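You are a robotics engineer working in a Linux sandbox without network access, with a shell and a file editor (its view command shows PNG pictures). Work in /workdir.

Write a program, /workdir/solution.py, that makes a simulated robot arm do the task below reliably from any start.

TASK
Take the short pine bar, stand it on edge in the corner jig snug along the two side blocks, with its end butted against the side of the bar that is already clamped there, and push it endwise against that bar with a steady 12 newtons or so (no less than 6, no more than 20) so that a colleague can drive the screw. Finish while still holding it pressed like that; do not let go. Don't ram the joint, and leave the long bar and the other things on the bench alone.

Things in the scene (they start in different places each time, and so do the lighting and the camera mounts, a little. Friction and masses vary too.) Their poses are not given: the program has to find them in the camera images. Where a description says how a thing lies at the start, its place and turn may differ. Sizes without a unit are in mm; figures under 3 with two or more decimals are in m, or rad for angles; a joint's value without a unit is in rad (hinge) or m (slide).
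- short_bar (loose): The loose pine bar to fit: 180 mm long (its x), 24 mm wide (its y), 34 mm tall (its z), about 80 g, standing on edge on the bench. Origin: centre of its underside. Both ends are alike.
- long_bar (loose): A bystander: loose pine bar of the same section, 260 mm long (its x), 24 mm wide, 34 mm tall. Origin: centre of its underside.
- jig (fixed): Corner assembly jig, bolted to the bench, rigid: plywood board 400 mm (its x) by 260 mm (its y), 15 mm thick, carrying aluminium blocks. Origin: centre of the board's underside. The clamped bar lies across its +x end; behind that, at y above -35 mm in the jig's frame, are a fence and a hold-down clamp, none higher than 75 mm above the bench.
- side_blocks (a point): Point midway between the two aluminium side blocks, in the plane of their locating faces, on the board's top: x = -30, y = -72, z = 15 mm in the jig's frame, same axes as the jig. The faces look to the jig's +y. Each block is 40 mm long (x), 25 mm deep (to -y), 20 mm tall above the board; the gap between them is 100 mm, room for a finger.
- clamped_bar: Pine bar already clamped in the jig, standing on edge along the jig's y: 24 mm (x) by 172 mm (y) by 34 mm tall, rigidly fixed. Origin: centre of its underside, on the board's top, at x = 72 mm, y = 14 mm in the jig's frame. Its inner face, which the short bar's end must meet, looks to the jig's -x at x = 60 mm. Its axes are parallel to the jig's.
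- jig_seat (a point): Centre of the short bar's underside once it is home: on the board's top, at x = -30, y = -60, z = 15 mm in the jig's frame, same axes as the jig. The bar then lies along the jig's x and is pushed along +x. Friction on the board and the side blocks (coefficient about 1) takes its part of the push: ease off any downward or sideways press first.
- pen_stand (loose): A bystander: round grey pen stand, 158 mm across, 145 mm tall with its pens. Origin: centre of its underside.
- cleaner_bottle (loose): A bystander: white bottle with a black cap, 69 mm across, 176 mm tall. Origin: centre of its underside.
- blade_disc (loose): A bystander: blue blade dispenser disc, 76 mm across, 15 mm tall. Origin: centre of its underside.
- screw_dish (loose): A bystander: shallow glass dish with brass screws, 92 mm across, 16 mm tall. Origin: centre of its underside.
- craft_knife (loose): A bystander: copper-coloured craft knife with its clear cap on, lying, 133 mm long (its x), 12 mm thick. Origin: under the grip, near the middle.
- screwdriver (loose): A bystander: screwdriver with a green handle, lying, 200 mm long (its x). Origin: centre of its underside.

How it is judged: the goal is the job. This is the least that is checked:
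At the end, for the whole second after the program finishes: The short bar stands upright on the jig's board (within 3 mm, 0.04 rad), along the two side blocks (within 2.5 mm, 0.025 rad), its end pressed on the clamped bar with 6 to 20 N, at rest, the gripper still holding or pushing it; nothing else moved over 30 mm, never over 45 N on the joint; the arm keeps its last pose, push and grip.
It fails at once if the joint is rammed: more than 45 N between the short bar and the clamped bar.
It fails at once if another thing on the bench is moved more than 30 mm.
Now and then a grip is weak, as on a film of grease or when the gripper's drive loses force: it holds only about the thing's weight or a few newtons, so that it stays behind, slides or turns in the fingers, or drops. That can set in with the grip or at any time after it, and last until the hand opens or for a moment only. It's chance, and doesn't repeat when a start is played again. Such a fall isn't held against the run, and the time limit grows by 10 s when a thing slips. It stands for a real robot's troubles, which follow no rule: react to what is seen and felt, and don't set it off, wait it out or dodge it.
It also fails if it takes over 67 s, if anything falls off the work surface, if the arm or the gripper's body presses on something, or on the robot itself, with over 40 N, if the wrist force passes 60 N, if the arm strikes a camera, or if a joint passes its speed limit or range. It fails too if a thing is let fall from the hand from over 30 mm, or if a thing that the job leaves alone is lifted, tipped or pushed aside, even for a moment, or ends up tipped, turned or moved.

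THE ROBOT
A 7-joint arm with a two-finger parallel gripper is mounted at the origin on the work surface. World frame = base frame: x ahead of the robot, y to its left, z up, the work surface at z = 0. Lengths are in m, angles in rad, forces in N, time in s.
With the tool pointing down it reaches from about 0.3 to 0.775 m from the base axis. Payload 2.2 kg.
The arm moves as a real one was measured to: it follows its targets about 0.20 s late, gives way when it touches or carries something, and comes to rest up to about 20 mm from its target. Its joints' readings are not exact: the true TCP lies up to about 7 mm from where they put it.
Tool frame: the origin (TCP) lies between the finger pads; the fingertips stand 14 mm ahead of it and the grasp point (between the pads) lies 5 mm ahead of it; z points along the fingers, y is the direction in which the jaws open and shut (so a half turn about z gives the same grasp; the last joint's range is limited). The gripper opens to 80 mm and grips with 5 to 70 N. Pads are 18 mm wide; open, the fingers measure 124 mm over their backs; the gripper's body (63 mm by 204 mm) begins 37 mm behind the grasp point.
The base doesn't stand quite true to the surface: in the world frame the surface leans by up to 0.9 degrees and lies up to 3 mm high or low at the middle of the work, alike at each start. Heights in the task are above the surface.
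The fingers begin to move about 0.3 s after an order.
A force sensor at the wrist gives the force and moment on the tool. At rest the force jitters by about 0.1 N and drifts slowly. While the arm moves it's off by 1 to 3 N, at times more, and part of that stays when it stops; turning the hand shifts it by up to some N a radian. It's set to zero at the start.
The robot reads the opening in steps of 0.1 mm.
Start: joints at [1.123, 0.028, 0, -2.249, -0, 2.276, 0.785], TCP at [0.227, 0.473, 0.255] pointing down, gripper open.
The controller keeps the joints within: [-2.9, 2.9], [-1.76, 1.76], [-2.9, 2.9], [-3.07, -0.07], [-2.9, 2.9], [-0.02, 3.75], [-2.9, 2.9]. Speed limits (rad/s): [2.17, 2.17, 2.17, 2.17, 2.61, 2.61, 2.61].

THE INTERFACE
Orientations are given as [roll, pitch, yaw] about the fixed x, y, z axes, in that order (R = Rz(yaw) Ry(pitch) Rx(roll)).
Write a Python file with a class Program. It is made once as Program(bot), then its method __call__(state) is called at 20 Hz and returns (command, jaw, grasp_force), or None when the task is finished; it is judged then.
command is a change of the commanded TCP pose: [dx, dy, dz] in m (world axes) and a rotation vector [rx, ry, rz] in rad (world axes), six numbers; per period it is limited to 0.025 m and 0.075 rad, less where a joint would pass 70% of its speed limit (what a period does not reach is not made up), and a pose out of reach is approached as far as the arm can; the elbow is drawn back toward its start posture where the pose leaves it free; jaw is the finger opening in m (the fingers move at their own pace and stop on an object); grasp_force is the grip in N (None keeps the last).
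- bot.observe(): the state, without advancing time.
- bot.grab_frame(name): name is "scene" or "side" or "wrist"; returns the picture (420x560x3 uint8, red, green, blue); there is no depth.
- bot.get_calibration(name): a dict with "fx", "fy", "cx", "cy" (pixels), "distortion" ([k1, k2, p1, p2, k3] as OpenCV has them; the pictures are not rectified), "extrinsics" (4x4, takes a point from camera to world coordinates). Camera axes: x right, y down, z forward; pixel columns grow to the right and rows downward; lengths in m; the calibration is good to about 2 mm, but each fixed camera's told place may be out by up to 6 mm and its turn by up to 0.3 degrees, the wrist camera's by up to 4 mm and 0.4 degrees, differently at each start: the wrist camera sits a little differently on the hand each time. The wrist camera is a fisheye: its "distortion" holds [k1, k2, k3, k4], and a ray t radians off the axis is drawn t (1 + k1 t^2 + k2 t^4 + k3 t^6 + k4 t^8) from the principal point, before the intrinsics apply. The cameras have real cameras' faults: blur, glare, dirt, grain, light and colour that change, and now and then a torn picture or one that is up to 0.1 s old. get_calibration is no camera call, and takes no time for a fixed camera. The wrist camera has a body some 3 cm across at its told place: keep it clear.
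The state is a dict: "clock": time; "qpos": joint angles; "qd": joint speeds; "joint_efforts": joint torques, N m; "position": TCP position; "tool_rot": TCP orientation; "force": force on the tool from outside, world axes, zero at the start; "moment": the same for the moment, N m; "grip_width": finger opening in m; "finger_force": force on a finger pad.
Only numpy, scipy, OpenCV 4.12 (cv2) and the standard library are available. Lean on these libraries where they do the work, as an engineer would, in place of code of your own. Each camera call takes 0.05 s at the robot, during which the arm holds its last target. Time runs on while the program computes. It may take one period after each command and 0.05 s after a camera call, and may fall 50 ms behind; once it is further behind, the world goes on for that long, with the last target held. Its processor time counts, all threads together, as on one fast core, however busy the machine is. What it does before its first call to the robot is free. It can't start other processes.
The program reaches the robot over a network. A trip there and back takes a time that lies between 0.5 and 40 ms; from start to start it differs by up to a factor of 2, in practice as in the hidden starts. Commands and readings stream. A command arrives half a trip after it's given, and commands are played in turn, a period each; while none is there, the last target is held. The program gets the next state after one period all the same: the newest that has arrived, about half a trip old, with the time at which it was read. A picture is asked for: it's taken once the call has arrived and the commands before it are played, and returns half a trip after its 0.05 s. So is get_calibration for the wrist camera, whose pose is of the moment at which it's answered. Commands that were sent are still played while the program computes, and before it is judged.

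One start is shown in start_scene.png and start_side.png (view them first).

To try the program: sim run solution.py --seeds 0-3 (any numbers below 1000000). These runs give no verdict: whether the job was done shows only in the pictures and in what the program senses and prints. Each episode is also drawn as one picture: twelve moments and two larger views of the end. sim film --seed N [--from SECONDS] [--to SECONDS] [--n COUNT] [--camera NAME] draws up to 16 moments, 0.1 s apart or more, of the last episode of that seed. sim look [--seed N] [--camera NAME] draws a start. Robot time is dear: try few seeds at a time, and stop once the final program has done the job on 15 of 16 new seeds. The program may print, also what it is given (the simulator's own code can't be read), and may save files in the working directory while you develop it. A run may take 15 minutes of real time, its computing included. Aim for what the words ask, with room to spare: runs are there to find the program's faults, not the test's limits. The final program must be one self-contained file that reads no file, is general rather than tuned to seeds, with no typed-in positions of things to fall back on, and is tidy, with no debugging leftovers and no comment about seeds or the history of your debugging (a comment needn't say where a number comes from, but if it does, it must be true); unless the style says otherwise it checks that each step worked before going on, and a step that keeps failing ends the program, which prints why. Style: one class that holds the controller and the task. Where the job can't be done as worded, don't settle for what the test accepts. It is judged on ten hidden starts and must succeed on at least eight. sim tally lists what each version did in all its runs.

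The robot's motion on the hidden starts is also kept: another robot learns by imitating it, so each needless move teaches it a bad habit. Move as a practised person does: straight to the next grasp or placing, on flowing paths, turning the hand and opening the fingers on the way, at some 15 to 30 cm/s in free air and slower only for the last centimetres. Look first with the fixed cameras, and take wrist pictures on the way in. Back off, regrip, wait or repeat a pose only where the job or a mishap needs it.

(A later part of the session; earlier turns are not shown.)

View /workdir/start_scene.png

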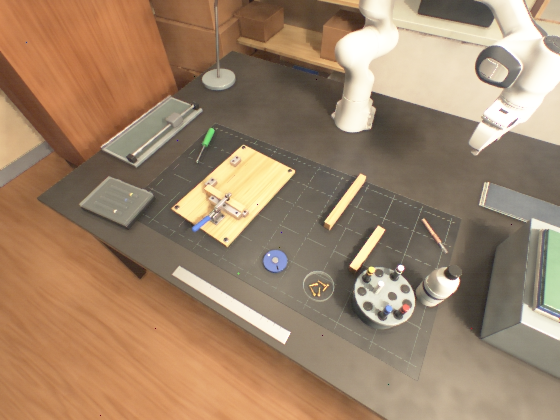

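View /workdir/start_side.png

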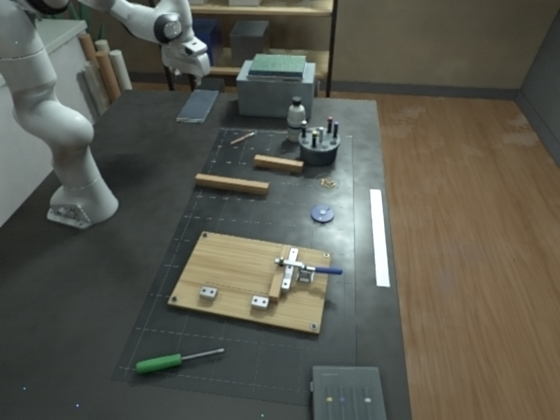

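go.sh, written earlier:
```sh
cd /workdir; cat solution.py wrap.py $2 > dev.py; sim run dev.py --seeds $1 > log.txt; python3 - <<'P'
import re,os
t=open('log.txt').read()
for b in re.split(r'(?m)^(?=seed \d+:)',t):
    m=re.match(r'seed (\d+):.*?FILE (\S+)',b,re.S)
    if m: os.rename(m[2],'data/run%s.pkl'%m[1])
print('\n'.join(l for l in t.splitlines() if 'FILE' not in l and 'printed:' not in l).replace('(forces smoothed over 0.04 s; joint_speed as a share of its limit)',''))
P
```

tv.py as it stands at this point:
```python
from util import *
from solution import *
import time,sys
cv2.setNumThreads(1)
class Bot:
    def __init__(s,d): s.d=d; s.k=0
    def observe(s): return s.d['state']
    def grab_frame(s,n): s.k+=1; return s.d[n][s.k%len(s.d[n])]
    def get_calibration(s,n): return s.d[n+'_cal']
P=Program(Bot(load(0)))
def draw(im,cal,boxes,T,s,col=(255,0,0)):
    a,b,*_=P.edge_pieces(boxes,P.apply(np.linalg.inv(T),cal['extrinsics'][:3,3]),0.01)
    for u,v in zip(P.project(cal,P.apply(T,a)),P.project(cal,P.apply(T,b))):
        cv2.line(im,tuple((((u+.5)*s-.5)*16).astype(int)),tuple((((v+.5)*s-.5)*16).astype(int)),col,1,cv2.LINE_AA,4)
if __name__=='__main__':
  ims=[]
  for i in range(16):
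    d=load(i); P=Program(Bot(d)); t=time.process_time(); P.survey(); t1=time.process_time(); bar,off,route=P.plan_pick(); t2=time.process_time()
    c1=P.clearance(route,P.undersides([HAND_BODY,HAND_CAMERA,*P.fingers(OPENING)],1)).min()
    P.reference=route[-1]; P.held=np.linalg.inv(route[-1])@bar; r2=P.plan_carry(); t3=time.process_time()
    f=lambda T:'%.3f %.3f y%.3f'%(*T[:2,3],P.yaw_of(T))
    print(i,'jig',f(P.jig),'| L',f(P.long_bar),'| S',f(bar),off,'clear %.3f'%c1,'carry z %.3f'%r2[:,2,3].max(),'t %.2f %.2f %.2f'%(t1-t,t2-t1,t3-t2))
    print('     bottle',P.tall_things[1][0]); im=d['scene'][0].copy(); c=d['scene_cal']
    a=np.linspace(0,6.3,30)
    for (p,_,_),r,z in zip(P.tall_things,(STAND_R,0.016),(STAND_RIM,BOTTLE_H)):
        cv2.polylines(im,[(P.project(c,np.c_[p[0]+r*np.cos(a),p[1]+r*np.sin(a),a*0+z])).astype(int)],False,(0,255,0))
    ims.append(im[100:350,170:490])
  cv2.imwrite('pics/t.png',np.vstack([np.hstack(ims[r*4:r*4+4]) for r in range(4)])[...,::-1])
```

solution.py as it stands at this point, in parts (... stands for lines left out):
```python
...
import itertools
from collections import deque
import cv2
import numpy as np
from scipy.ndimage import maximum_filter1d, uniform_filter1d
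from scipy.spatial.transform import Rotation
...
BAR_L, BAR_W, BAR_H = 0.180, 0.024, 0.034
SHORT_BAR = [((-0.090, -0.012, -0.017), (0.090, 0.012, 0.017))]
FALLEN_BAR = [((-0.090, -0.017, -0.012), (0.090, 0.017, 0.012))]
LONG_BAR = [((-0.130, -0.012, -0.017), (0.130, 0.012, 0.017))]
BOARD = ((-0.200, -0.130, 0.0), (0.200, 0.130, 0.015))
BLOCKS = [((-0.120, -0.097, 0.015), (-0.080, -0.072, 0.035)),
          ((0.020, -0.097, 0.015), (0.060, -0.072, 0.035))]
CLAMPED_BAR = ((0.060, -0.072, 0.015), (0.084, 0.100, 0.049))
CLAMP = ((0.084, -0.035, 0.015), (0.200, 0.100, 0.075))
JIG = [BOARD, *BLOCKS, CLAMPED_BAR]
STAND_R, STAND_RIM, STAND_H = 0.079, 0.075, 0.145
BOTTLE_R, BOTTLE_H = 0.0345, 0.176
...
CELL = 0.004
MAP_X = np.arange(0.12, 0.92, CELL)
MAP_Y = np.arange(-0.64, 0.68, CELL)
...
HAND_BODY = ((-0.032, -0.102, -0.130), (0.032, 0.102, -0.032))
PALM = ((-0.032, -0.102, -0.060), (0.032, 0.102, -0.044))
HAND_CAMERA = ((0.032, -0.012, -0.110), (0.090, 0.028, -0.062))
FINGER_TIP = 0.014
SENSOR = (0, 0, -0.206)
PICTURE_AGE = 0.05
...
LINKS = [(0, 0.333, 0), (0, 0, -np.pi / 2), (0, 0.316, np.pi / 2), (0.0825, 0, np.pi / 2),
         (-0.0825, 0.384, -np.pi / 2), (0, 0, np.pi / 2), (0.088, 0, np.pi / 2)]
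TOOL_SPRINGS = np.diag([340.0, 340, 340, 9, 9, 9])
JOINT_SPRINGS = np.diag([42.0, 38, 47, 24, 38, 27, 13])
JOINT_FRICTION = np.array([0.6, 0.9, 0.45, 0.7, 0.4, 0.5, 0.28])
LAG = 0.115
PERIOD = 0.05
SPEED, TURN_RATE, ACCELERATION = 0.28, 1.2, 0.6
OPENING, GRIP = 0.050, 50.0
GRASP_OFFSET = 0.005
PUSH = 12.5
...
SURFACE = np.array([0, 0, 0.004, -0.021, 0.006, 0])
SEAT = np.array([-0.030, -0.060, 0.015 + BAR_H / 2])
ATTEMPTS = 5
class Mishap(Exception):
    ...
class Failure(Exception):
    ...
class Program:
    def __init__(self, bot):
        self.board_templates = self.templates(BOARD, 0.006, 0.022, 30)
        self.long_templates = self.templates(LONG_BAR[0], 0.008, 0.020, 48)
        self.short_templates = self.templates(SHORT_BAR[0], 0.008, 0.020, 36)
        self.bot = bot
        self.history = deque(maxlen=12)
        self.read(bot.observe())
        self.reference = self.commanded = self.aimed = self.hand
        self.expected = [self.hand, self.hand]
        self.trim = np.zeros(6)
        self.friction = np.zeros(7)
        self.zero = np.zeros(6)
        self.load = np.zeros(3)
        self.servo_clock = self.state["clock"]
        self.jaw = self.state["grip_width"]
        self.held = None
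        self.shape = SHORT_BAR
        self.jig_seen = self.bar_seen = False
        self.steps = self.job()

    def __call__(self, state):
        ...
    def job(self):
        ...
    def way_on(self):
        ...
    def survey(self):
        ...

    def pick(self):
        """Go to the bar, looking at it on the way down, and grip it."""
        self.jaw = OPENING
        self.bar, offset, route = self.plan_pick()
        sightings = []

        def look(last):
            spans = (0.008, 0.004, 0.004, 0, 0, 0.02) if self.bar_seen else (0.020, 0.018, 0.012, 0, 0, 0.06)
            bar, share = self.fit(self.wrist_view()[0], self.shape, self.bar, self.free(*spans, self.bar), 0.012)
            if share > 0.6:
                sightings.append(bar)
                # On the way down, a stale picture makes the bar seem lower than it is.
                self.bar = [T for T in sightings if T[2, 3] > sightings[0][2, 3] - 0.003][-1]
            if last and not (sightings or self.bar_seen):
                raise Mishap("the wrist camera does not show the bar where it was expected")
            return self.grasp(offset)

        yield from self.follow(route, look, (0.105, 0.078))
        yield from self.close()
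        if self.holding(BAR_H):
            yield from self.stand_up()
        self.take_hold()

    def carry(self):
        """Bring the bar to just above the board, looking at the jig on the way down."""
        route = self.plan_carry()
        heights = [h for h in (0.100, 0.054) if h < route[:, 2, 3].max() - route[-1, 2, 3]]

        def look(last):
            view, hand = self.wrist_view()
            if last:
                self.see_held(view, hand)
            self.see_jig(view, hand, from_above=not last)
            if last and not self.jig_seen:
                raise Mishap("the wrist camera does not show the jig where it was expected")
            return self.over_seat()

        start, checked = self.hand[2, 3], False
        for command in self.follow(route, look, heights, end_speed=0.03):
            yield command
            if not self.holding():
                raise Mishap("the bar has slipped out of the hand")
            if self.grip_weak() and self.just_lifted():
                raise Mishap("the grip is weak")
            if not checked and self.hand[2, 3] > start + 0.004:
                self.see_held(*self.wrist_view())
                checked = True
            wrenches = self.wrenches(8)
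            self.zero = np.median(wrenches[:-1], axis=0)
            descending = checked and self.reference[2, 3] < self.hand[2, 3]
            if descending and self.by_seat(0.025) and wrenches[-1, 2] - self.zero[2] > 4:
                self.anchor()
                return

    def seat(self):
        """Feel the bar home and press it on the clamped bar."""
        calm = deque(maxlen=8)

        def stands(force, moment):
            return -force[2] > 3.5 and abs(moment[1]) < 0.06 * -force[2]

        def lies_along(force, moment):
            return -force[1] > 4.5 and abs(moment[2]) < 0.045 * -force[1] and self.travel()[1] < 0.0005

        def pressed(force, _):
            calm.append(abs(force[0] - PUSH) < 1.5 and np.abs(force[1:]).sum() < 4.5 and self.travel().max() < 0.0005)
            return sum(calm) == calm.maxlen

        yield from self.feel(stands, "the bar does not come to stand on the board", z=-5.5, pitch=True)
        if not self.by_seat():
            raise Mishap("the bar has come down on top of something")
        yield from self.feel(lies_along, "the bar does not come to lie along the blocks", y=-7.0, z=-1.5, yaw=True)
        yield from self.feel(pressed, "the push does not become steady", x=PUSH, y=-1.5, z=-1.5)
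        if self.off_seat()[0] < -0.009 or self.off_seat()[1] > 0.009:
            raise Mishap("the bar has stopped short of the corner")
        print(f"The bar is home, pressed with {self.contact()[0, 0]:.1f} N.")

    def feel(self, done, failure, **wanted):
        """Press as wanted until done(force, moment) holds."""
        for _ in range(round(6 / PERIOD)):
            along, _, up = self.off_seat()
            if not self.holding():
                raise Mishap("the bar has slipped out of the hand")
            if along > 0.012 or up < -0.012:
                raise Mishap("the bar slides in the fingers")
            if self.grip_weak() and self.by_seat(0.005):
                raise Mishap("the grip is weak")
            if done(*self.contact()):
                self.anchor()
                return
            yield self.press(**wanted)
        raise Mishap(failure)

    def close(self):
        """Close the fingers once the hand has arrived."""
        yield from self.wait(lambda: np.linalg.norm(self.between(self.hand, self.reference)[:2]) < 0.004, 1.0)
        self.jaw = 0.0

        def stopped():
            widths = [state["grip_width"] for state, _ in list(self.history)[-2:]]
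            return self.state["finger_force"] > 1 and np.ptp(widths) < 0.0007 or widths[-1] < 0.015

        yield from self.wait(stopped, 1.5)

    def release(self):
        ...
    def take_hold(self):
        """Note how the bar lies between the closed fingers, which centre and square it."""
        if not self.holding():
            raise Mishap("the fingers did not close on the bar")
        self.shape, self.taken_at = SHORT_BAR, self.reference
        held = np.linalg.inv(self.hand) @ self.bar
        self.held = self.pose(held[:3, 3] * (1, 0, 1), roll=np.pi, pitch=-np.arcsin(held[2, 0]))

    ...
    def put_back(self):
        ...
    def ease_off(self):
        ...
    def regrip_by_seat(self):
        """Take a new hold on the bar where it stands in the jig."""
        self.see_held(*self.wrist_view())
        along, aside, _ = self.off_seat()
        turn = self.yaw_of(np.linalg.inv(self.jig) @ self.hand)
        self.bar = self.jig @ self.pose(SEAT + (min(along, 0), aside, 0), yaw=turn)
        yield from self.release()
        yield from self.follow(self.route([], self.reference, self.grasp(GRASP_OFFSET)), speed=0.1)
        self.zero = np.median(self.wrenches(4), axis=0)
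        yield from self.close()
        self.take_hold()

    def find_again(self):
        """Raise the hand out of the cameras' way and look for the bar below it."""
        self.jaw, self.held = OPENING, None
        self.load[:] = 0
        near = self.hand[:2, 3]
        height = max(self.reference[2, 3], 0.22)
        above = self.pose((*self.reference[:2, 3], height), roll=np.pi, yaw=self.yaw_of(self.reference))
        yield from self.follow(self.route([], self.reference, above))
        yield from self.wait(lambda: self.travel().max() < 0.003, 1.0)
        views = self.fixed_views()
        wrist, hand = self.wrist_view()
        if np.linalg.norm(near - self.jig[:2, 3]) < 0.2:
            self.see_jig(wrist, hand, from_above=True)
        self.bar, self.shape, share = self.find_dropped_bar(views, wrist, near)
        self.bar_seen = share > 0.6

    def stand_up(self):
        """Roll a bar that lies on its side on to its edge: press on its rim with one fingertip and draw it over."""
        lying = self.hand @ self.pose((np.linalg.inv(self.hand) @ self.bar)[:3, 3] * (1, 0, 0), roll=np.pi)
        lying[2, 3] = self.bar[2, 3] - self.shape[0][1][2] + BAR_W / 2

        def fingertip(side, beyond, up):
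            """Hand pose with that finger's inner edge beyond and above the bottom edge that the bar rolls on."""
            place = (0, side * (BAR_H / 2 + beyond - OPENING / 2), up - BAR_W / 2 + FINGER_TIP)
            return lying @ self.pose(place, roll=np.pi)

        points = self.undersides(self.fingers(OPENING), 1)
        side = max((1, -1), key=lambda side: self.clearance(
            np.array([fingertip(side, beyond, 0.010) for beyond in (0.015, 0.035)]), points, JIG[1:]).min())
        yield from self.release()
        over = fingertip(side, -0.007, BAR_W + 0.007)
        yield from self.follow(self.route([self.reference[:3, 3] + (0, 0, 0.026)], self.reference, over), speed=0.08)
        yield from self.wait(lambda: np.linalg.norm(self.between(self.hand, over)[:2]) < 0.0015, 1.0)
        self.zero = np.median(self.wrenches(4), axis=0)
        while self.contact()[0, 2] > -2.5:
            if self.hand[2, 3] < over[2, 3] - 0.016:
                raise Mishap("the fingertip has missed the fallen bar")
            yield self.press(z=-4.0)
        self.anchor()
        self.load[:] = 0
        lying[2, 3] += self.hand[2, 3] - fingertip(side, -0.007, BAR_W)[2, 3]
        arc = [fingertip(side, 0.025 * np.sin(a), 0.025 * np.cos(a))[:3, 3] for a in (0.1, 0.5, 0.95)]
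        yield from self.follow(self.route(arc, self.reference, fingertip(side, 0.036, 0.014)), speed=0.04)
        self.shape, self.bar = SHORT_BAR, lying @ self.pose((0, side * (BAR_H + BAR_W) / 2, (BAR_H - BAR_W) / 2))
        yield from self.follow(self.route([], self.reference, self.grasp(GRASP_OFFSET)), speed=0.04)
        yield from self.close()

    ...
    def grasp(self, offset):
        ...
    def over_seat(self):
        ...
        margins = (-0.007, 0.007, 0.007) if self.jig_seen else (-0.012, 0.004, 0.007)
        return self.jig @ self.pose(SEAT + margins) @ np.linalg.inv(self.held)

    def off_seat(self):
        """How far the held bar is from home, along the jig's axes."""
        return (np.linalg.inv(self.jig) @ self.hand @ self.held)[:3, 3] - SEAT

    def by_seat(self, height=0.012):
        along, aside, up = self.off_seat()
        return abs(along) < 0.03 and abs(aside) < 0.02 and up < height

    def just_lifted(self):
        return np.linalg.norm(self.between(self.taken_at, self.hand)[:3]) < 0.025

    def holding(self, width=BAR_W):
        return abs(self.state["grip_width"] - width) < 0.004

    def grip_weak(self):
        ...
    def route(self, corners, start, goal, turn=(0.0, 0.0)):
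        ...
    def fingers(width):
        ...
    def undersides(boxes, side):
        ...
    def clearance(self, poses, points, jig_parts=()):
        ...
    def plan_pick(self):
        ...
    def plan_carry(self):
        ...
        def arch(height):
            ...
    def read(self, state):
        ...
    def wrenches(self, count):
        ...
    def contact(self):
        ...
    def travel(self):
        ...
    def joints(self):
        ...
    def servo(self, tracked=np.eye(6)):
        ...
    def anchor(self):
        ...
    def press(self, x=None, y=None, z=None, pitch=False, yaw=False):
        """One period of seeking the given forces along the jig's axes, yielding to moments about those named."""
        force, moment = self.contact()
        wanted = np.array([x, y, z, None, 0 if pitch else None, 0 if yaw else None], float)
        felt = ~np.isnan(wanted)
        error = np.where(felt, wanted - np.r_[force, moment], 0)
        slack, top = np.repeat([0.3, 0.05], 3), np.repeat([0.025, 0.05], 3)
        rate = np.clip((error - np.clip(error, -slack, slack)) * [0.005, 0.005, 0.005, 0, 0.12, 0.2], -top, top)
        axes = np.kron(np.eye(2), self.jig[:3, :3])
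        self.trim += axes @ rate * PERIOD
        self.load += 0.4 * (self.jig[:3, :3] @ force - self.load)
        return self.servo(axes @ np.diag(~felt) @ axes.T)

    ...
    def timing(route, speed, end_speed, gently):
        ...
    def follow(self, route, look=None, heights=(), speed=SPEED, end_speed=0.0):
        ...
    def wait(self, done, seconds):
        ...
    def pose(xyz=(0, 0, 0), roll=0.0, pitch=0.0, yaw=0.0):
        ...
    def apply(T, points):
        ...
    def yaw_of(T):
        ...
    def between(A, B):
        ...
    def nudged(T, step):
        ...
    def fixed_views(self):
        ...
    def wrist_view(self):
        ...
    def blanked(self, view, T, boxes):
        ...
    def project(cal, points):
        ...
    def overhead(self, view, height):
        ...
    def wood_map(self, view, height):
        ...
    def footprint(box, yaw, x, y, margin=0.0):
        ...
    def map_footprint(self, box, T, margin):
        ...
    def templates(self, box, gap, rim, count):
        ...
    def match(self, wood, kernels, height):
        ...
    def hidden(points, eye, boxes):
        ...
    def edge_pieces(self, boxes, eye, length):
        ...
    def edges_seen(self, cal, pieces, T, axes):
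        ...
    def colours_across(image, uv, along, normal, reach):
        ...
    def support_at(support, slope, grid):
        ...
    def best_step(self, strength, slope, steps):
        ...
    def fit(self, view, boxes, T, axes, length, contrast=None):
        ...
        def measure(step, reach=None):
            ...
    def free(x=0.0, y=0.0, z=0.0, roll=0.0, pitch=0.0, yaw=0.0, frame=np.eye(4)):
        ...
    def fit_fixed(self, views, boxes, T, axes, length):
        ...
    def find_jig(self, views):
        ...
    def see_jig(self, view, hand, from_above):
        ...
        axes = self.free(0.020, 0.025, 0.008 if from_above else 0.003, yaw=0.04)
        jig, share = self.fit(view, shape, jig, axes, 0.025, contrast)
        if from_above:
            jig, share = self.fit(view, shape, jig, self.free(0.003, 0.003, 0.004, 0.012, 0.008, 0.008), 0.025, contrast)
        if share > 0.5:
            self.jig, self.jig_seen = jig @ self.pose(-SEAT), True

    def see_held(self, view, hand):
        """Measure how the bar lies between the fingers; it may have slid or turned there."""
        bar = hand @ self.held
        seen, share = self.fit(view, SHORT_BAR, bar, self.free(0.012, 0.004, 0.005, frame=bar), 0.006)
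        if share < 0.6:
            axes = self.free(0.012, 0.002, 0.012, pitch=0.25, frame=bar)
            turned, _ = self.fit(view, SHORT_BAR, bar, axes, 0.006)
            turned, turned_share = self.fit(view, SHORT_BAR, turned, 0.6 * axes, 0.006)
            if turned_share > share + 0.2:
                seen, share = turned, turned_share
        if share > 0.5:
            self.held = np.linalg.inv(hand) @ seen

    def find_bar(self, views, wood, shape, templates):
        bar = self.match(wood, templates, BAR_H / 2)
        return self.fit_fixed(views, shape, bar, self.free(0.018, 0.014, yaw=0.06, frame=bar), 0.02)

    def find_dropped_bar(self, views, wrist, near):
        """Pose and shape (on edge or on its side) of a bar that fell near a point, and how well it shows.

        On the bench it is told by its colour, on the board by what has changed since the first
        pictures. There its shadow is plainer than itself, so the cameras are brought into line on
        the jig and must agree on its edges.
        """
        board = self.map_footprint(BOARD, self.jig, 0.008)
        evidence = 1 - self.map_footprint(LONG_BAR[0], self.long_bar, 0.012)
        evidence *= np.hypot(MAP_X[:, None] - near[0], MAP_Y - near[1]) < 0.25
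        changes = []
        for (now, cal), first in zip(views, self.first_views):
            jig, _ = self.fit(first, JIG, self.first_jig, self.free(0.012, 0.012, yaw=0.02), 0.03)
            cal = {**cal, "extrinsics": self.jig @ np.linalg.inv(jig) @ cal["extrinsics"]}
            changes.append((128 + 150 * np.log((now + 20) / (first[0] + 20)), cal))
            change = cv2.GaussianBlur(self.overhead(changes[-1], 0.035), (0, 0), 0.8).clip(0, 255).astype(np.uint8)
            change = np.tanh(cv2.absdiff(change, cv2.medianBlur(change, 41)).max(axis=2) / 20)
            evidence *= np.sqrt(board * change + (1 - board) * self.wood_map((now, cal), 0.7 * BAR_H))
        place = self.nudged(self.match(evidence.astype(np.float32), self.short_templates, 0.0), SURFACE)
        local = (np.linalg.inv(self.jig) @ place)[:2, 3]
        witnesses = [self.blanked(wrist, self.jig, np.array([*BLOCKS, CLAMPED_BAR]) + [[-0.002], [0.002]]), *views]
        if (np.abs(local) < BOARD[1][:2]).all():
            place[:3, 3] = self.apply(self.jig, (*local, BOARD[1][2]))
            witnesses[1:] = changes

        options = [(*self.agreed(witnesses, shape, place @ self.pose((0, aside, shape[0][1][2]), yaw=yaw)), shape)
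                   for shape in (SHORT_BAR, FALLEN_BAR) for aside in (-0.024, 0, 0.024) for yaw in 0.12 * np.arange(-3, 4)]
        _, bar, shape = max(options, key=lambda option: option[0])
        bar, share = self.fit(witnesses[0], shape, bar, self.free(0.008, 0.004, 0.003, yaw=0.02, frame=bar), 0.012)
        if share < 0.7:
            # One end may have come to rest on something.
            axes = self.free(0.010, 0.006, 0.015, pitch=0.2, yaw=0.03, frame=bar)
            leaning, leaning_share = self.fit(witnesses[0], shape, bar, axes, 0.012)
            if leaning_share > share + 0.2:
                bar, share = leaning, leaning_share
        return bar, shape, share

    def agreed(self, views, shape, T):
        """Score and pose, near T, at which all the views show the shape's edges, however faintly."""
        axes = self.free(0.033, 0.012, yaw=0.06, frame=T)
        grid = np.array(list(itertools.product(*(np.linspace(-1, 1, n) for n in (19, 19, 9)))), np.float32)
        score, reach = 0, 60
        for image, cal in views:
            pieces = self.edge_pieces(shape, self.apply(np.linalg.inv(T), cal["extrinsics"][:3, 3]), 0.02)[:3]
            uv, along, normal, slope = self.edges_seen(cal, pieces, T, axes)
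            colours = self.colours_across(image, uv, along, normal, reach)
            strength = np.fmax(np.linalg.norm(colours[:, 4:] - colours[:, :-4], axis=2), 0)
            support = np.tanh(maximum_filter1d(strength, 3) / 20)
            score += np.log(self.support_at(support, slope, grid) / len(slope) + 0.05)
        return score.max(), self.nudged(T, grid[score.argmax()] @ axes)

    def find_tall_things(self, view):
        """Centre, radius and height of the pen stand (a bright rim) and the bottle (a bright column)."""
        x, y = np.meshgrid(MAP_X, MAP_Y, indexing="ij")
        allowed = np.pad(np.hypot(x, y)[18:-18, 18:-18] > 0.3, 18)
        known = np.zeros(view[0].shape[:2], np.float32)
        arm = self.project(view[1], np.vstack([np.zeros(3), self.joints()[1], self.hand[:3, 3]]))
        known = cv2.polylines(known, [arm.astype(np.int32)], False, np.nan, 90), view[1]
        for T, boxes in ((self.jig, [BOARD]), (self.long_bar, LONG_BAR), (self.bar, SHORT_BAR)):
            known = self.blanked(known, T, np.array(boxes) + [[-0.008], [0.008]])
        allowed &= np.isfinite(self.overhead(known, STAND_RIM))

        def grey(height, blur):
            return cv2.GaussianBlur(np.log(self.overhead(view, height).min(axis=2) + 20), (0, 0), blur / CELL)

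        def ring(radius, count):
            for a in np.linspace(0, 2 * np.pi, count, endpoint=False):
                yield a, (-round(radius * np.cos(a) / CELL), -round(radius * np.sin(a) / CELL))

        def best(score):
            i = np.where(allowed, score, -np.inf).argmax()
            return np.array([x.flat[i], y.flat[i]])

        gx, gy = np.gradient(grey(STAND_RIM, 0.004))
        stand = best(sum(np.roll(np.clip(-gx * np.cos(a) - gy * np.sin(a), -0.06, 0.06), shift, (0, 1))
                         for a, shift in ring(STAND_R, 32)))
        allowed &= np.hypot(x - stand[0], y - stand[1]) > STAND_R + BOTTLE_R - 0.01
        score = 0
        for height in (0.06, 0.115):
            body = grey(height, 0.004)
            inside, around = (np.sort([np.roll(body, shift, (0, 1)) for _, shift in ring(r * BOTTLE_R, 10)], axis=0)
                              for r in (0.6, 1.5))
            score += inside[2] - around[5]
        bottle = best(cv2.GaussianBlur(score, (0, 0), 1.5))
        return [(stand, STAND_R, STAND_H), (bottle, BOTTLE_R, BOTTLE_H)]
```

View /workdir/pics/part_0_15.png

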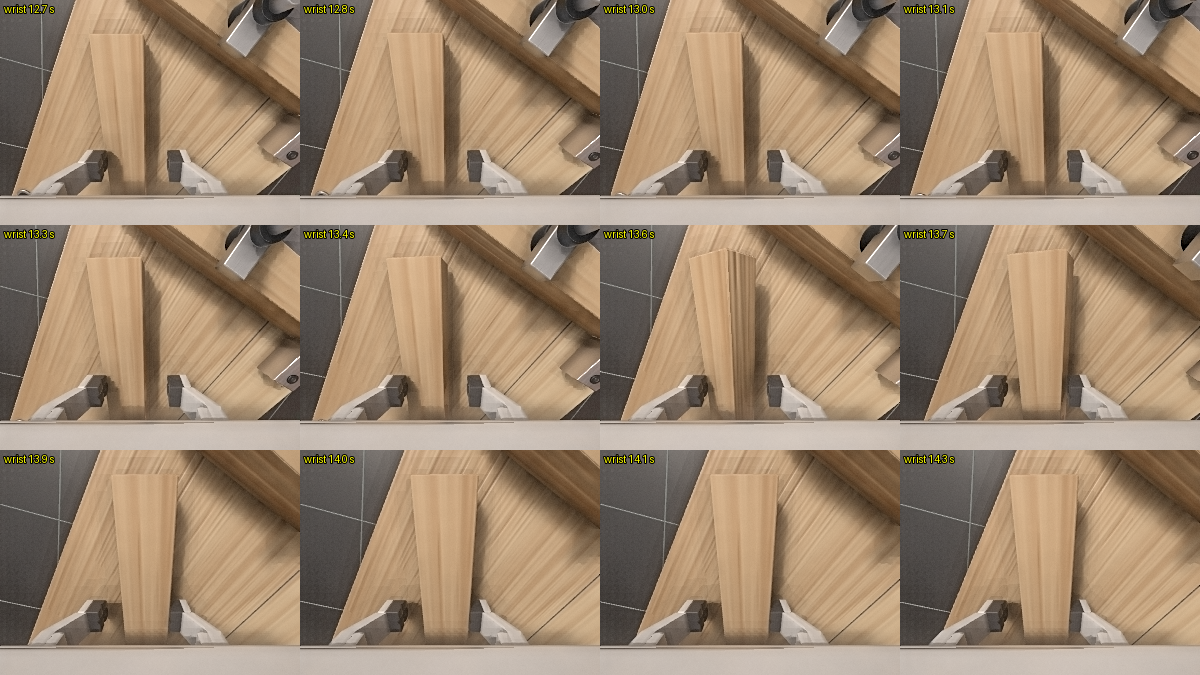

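```bash
cd /workdir; python3 - <<'E'
s=open('solution.py').read()
def rep(a,b):
    global s
    assert s.count(a)==1,(s.count(a),a)
    s=s.replace(a,b)
a=s.index("        over = fingertip(side, -0.007"); b=s.index("        self.shape, self.bar = SHORT_BAR, lying")
s=s[:a]+'''        over = fingertip(side, -0.011, BAR_W + 0.005)
        yield from self.follow(self.route([self.reference[:3, 3] + (0, 0, 0.026)], self.reference, over), speed=0.05)
        yield from self.wait(lambda: self.arrived(0.0015) and self.travel().max() < 0.001, 1.5)
        self.zero = np.median(self.wrenches(4), axis=0)
        while self.contact()[0, 2] > -2.5:
            if self.hand[2, 3] < over[2, 3] - 0.016:
                raise Mishap("the fingertip has missed the fallen bar")
            yield self.press(z=-4.5)
        self.anchor()
        self.load[:] = 0
        lying[2, 3] += self.hand[2, 3] - fingertip(side, -0.011, BAR_W)[2, 3]
        # The arc runs inside that of the spot pressed on, which keeps the pressure up.
        arc = [fingertip(side, *point)[:3, 3] for point in ((0.0, 0.024), (0.009, 0.021), (0.016, 0.017))]
        yield from self.follow(self.route(arc, self.reference, fingertip(side, 0.036, 0.017)), speed=0.03)
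'''+s[b:]
rep("yield from self.wait(lambda: np.linalg.norm(self.between(self.hand, self.reference)[:2]) < 0.004, 1.0)","yield from self.wait(lambda: self.arrived(0.004), 1.0)")
rep('''    def just_lifted(self):''','''    def arrived(self, tolerance):
        return np.linalg.norm(self.between(self.hand, self.reference)[:2]) < tolerance

    def just_lifted(self):''')
a=s.index("    def see_held"); b=s.index("    def find_bar(")
s=s[:a]+'''    def see_held(self):
        """Measure where the bar lies between the fingers; its edges are plain only against the bench."""
        view, hand = self.wrist_view()
        bar = hand @ self.held
        bar, share = self.fit(view, SHORT_BAR, bar, self.free(0.008, 0.005, 0.006, frame=bar), 0.006)
        if share > 0.75:
            self.held = np.linalg.inv(hand) @ bar
            self.jaw_centre = self.held[1, 3]

'''+s[b:]
rep("self.pose(held[:3, 3] * (1, 0, 1), roll","self.pose((held[0, 3], self.jaw_centre, held[2, 3]), roll")
rep("        self.shape = SHORT_BAR\n        self.jig_seen","        self.jaw_centre = 0.0\n        self.shape = SHORT_BAR\n        self.jig_seen")
a=s.index("        def look(last):\n            view, hand = self.wrist_view()"); b=s.index("    def seat(self)")
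s=s[:a]+'''        def look(last):
            self.see_jig(*self.wrist_view(), from_above=not last)
            if last and not self.jig_seen:
                raise Mishap("the wrist camera does not show the jig where it was expected")
            return self.over_seat()

        start = self.hand[2, 3]
        to_measure = (np.abs((np.linalg.inv(self.jig) @ self.hand)[:2, 3]) > BOARD[1][:2]).any()
        for command in self.follow(route, look, heights, end_speed=0.03):
            yield command
            if not self.holding():
                raise Mishap("the bar has slipped out of the hand")
            if self.grip_weak() and self.just_lifted() and not self.by_seat():
                raise Mishap("the grip is weak")
            if to_measure and self.hand[2, 3] > start + 0.004:
                self.see_held()
                to_measure = False
            wrenches = self.wrenches(8)
            self.zero = np.median(wrenches[:-2], axis=0)
            descending = self.reference[2, 3] < self.hand[2, 3] - 0.002
            if descending and self.by_seat(0.060) and wrenches[-2:, 2].min() - self.zero[2] > 3.5:
                self.anchor()
                return

'''+s[b:]
rep('''        if not self.by_seat():
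            raise Mishap("the bar has come down on top of something")
''','')
rep('''            along, _, up = self.off_seat()
''','''            along, aside, up = self.off_seat()
''')
rep('''            if self.grip_weak() and self.by_seat(0.005):
''','''            if aside < -0.010:
                raise Mishap("the bar has not met the side blocks")
            if self.grip_weak() and ("y" in wanted or up < 0):
''')
rep("def by_seat(self, height=0.012):","def by_seat(self, height=0.016):")
rep("        self.see_held(*self.wrist_view())\n        along","        along")
rep("self.jig @ self.pose(SEAT + (min(along, 0), aside, 0), yaw=turn)","self.jig @ self.pose(SEAT + (min(along, 0), max(aside, 0), 0), yaw=turn)")
rep("[0.005, 0.005, 0.005, 0, 0.12, 0.2], -top, top)","[0.005, 0.005, 0.005, 0, 0.12, 0.2], -top, top)")
rep("np.repeat([0.025, 0.05], 3)","np.repeat([0.025, 0.08], 3)")
rep("self.free(0.018, 0.014, yaw=0.06, frame=bar), 0.02)","self.free(0.018, 0.014, yaw=0.12, frame=bar), 0.02)")
rep("(0.020, 0.018, 0.012, 0, 0, 0.06)","(0.020, 0.018, 0.012, 0, 0, 0.08)")
rep("(0.008, 0.004, 0.004, 0, 0, 0.02) if","(0.012, 0.005, 0.004, 0, 0, 0.025) if")
# dropped bar: several candidates
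a=s.index("        place = self.nudged(self.match(evidence"); b=s.index("    def agreed(")
s=s[:a]+'''        wrist = self.blanked(wrist, self.jig, np.array(JIG[1:]) + [[-0.002], [0.002]])
        found = []
        while len(found) < 3 and not any(share > 0.65 for *_, share in found):
            place = self.nudged(self.match(evidence.astype(np.float32), self.short_templates, 0.0), SURFACE)
            evidence *= 1 - self.map_footprint(SHORT_BAR[0], place, 0.015)
            local = (np.linalg.inv(self.jig) @ place)[:2, 3]
            on_board = (np.abs(local) < BOARD[1][:2]).all()
            if on_board:
                place[:3, 3] = self.apply(self.jig, (*local, BOARD[1][2]))
            found.append(self.dropped_bar_at(place, wrist, changes if on_board else views))
        return max(found, key=lambda option: option[2])

    def dropped_bar_at(self, place, wrist, views):
        """The best pose and shape for a bar that rests near a place, and how well the wrist camera shows it."""
        options = [(*self.agreed([wrist, *views], shape, place @ self.pose((0, aside, shape[0][1][2]), yaw=yaw)), shape)
                   for shape in (SHORT_BAR, FALLEN_BAR) for aside in (-0.024, 0, 0.024) for yaw in 0.12 * np.arange(-3, 4)]
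        _, bar, shape = max(options, key=lambda option: option[0])
        bar, share = self.fit(wrist, shape, bar, self.free(0.008, 0.004, 0.003, yaw=0.02, frame=bar), 0.012)
        if share < 0.65:
            # One end may have come to rest on something.
            axes = self.free(0.010, 0.006, 0.015, pitch=0.2, yaw=0.03, frame=bar)
            leaning, leaning_share = self.fit(wrist, shape, bar, axes, 0.012)
            if leaning_share > share + 0.25:
                bar, share = leaning, leaning_share
        return bar, shape, share

'''+s[b:]
rep("self.bar_seen = share > 0.6","self.bar_seen = share > 0.65")
rep('''        bottle = best(cv2.GaussianBlur(score, (0, 0), 1.5))
''','''        # Only round the short bar can the bottle be in the way.
        allowed &= np.hypot(x - self.bar[0, 3], y - self.bar[1, 3]) < 0.5
        score = cv2.GaussianBlur(score, (0, 0), 1.5)
        bottle = best(score)
''')
rep("        return [(stand, STAND_R, STAND_H), (bottle, BOTTLE_R, BOTTLE_H)]","        self.bs=score[allowed].max()\n        return [(stand, STAND_R, STAND_H), (bottle, BOTTLE_R, BOTTLE_H)]")
open('solution.py','w').write(s)
E
sed -i "s/P.tall_things\[1\]\[0\]);/P.tall_things[1][0],P.bs);/" tv.py; python3 tv.py | paste - -; bash go.sh 12,13,15 drop2.py
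```

```text
0 jig 0.457 -0.263 y-0.293 | L 0.532 0.191 y-0.575 | S 0.441 0.413 y1.834 -0.007 clear 0.006 carry z 0.155 t 0.74 0.02 0.01	     bottle [0.744 0.376] 0.26145396
1 jig 0.567 -0.093 y0.268 | L 0.486 0.132 y0.024 | S 0.420 0.360 y0.270 0.005 clear 0.116 carry z 0.155 t 0.85 0.02 0.00	     bottle [0.776 0.344] 1.1086652
2 jig 0.448 -0.324 y-0.239 | L 0.544 0.157 y-0.549 | S 0.421 0.316 y1.210 0.005 clear 0.050 carry z 0.155 t 0.82 0.03 0.01	     bottle [0.636 0.484] 0.6547254
3 jig 0.503 -0.231 y0.047 | L 0.423 0.109 y-0.305 | S 0.578 0.187 y1.842 0.005 clear 0.024 carry z 0.155 t 0.68 0.02 0.00	     bottle [0.644 0.484] 0.37650785
4 jig 0.600 -0.122 y-0.248 | L 0.636 0.105 y-0.195 | S 0.454 0.223 y1.163 0.005 clear 0.033 carry z 0.155 t 0.72 0.02 0.00	     bottle [0.616 0.504] 0.46656272
5 jig 0.521 -0.113 y-0.125 | L 0.453 0.311 y-0.127 | S 0.465 0.148 y1.262 0.005 clear 0.073 carry z 0.155 t 0.74 0.03 0.00	     bottle [0.708 0.348] 1.149932
6 jig 0.446 -0.168 y-0.075 | L 0.488 0.332 y0.293 | S 0.499 0.223 y-0.263 0.005 clear 0.022 carry z 0.155 t 0.85 0.03 0.01	     bottle [0.78 0.5 ] 0.25532278
7 jig 0.458 -0.185 y-0.166 | L 0.499 0.150 y-0.069 | S 0.384 0.311 y0.484 0.005 clear 0.048 carry z 0.155 t 0.72 0.02 0.00	     bottle [0.74  0.372] 0.29597425
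8 jig 0.550 -0.138 y0.171 | L 0.445 0.266 y-0.355 | S 0.540 0.096 y-0.383 0.005 clear 0.024 carry z 0.155 t 0.84 0.03 0.01	     bottle [0.6  0.46] 0.2534723
9 jig 0.519 -0.164 y0.168 | L 0.442 0.307 y-0.497 | S 0.550 0.116 y1.353 0.005 clear 0.057 carry z 0.155 t 0.79 0.03 0.01	     bottle [0.768 0.372] 0.43680945
10 jig 0.565 -0.190 y-0.213 | L 0.536 0.172 y-0.000 | S 0.455 0.312 y0.787 0.005 clear 0.046 carry z 0.155 t 0.67 0.02 0.00	     bottle [0.704 0.364] 0.24437714
11 jig 0.411 -0.283 y-0.280 | L 0.393 0.455 y0.001 | S 0.570 0.215 y-1.154 0.02 clear 0.026 carry z 0.155 t 0.68 0.03 0.01	     bottle [0.68 0.54] 0.53392494
12 jig 0.591 -0.144 y-0.192 | L 0.515 0.172 y0.251 | S 0.592 0.370 y0.443 0.005 clear 0.024 carry z 0.190 t 0.67 0.02 0.01	     bottle [0.652 0.52 ] 1.195374
13 jig 0.523 -0.105 y-0.144 | L 0.418 0.125 y-0.191 | S 0.476 0.250 y1.031 0.005 clear 0.068 carry z 0.155 t 0.66 0.02 0.00	     bottle [0.636 0.512] 0.7407482
14 jig 0.631 -0.167 y0.217 | L 0.445 0.269 y-0.258 | S 0.562 0.100 y1.116 0.005 clear 0.066 carry z 0.155 t 0.66 0.03 0.00	     bottle [0.684 0.508] 0.764102
15 jig 0.517 -0.245 y-0.276 | L 0.476 0.306 y-0.019 | S 0.480 0.025 y1.491 0.005 clear 0.164 carry z 0.155 t 0.67 0.03 0.00	     bottle [0.752 0.364] 0.8327129
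seed 12: ran (17.36 s, 0.82 s of it while the program computed)
  peaks : {'wrist_N': 14.94, 'joint_speed': 0.31}
    drop 2 6.975
    At 7.4 s: the bar has slipped out of the hand.
    found [ 0.532 -0.18   0.039] standing 0.83
    The bar is home, pressed with 11.8 N.
    end F,M [11.9 -2.  -1.8] [-7.9  2.2  5.6] bar-seat [-1.1  3.1 -2.1  5.   0.5 15. ]
seed 13: ran (22.21 s, 0.9 s of it while the program computed)
  peaks : {'wrist_N': 15.39, 'joint_speed': 0.24}
    drop 1 5.8167
    At 6.2 s: the bar has slipped out of the hand.
    found [ 0.481 -0.103  0.032] fallen 0.97
    The bar is home, pressed with 12.4 N.
    end F,M [12.3 -2.1 -2. ] [  0.1 -17.3 -35. ] bar-seat [-4.9  1.6 17.2 -7.5 -1.3  4.7]
seed 15: ran (19.56 s, 0.74 s of it while the program computed)
  peaks : {'wrist_N': 15.83, 'joint_speed': 0.36}
    At 5.1 s: the grip is weak.
    drop 1 7.8
    At 8.2 s: the bar has slipped out of the hand.
    found [ 0.47  -0.163  0.039] standing 0.82
    The bar is home, pressed with 11.3 N.
    end F,M [11.4 -1.4 -0.4] [-4.7  3.4 -7.5] bar-seat [ 1.9  2.9  3.   0.2 33.9  9. ]
seed 12 drawn, picture: /workdir/pics/film_42_12.png
seed 13 drawn, picture: /workdir/pics/film_42_13.png
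seed 15 drawn, picture: /workdir/pics/film_42_15.png
3 run
```

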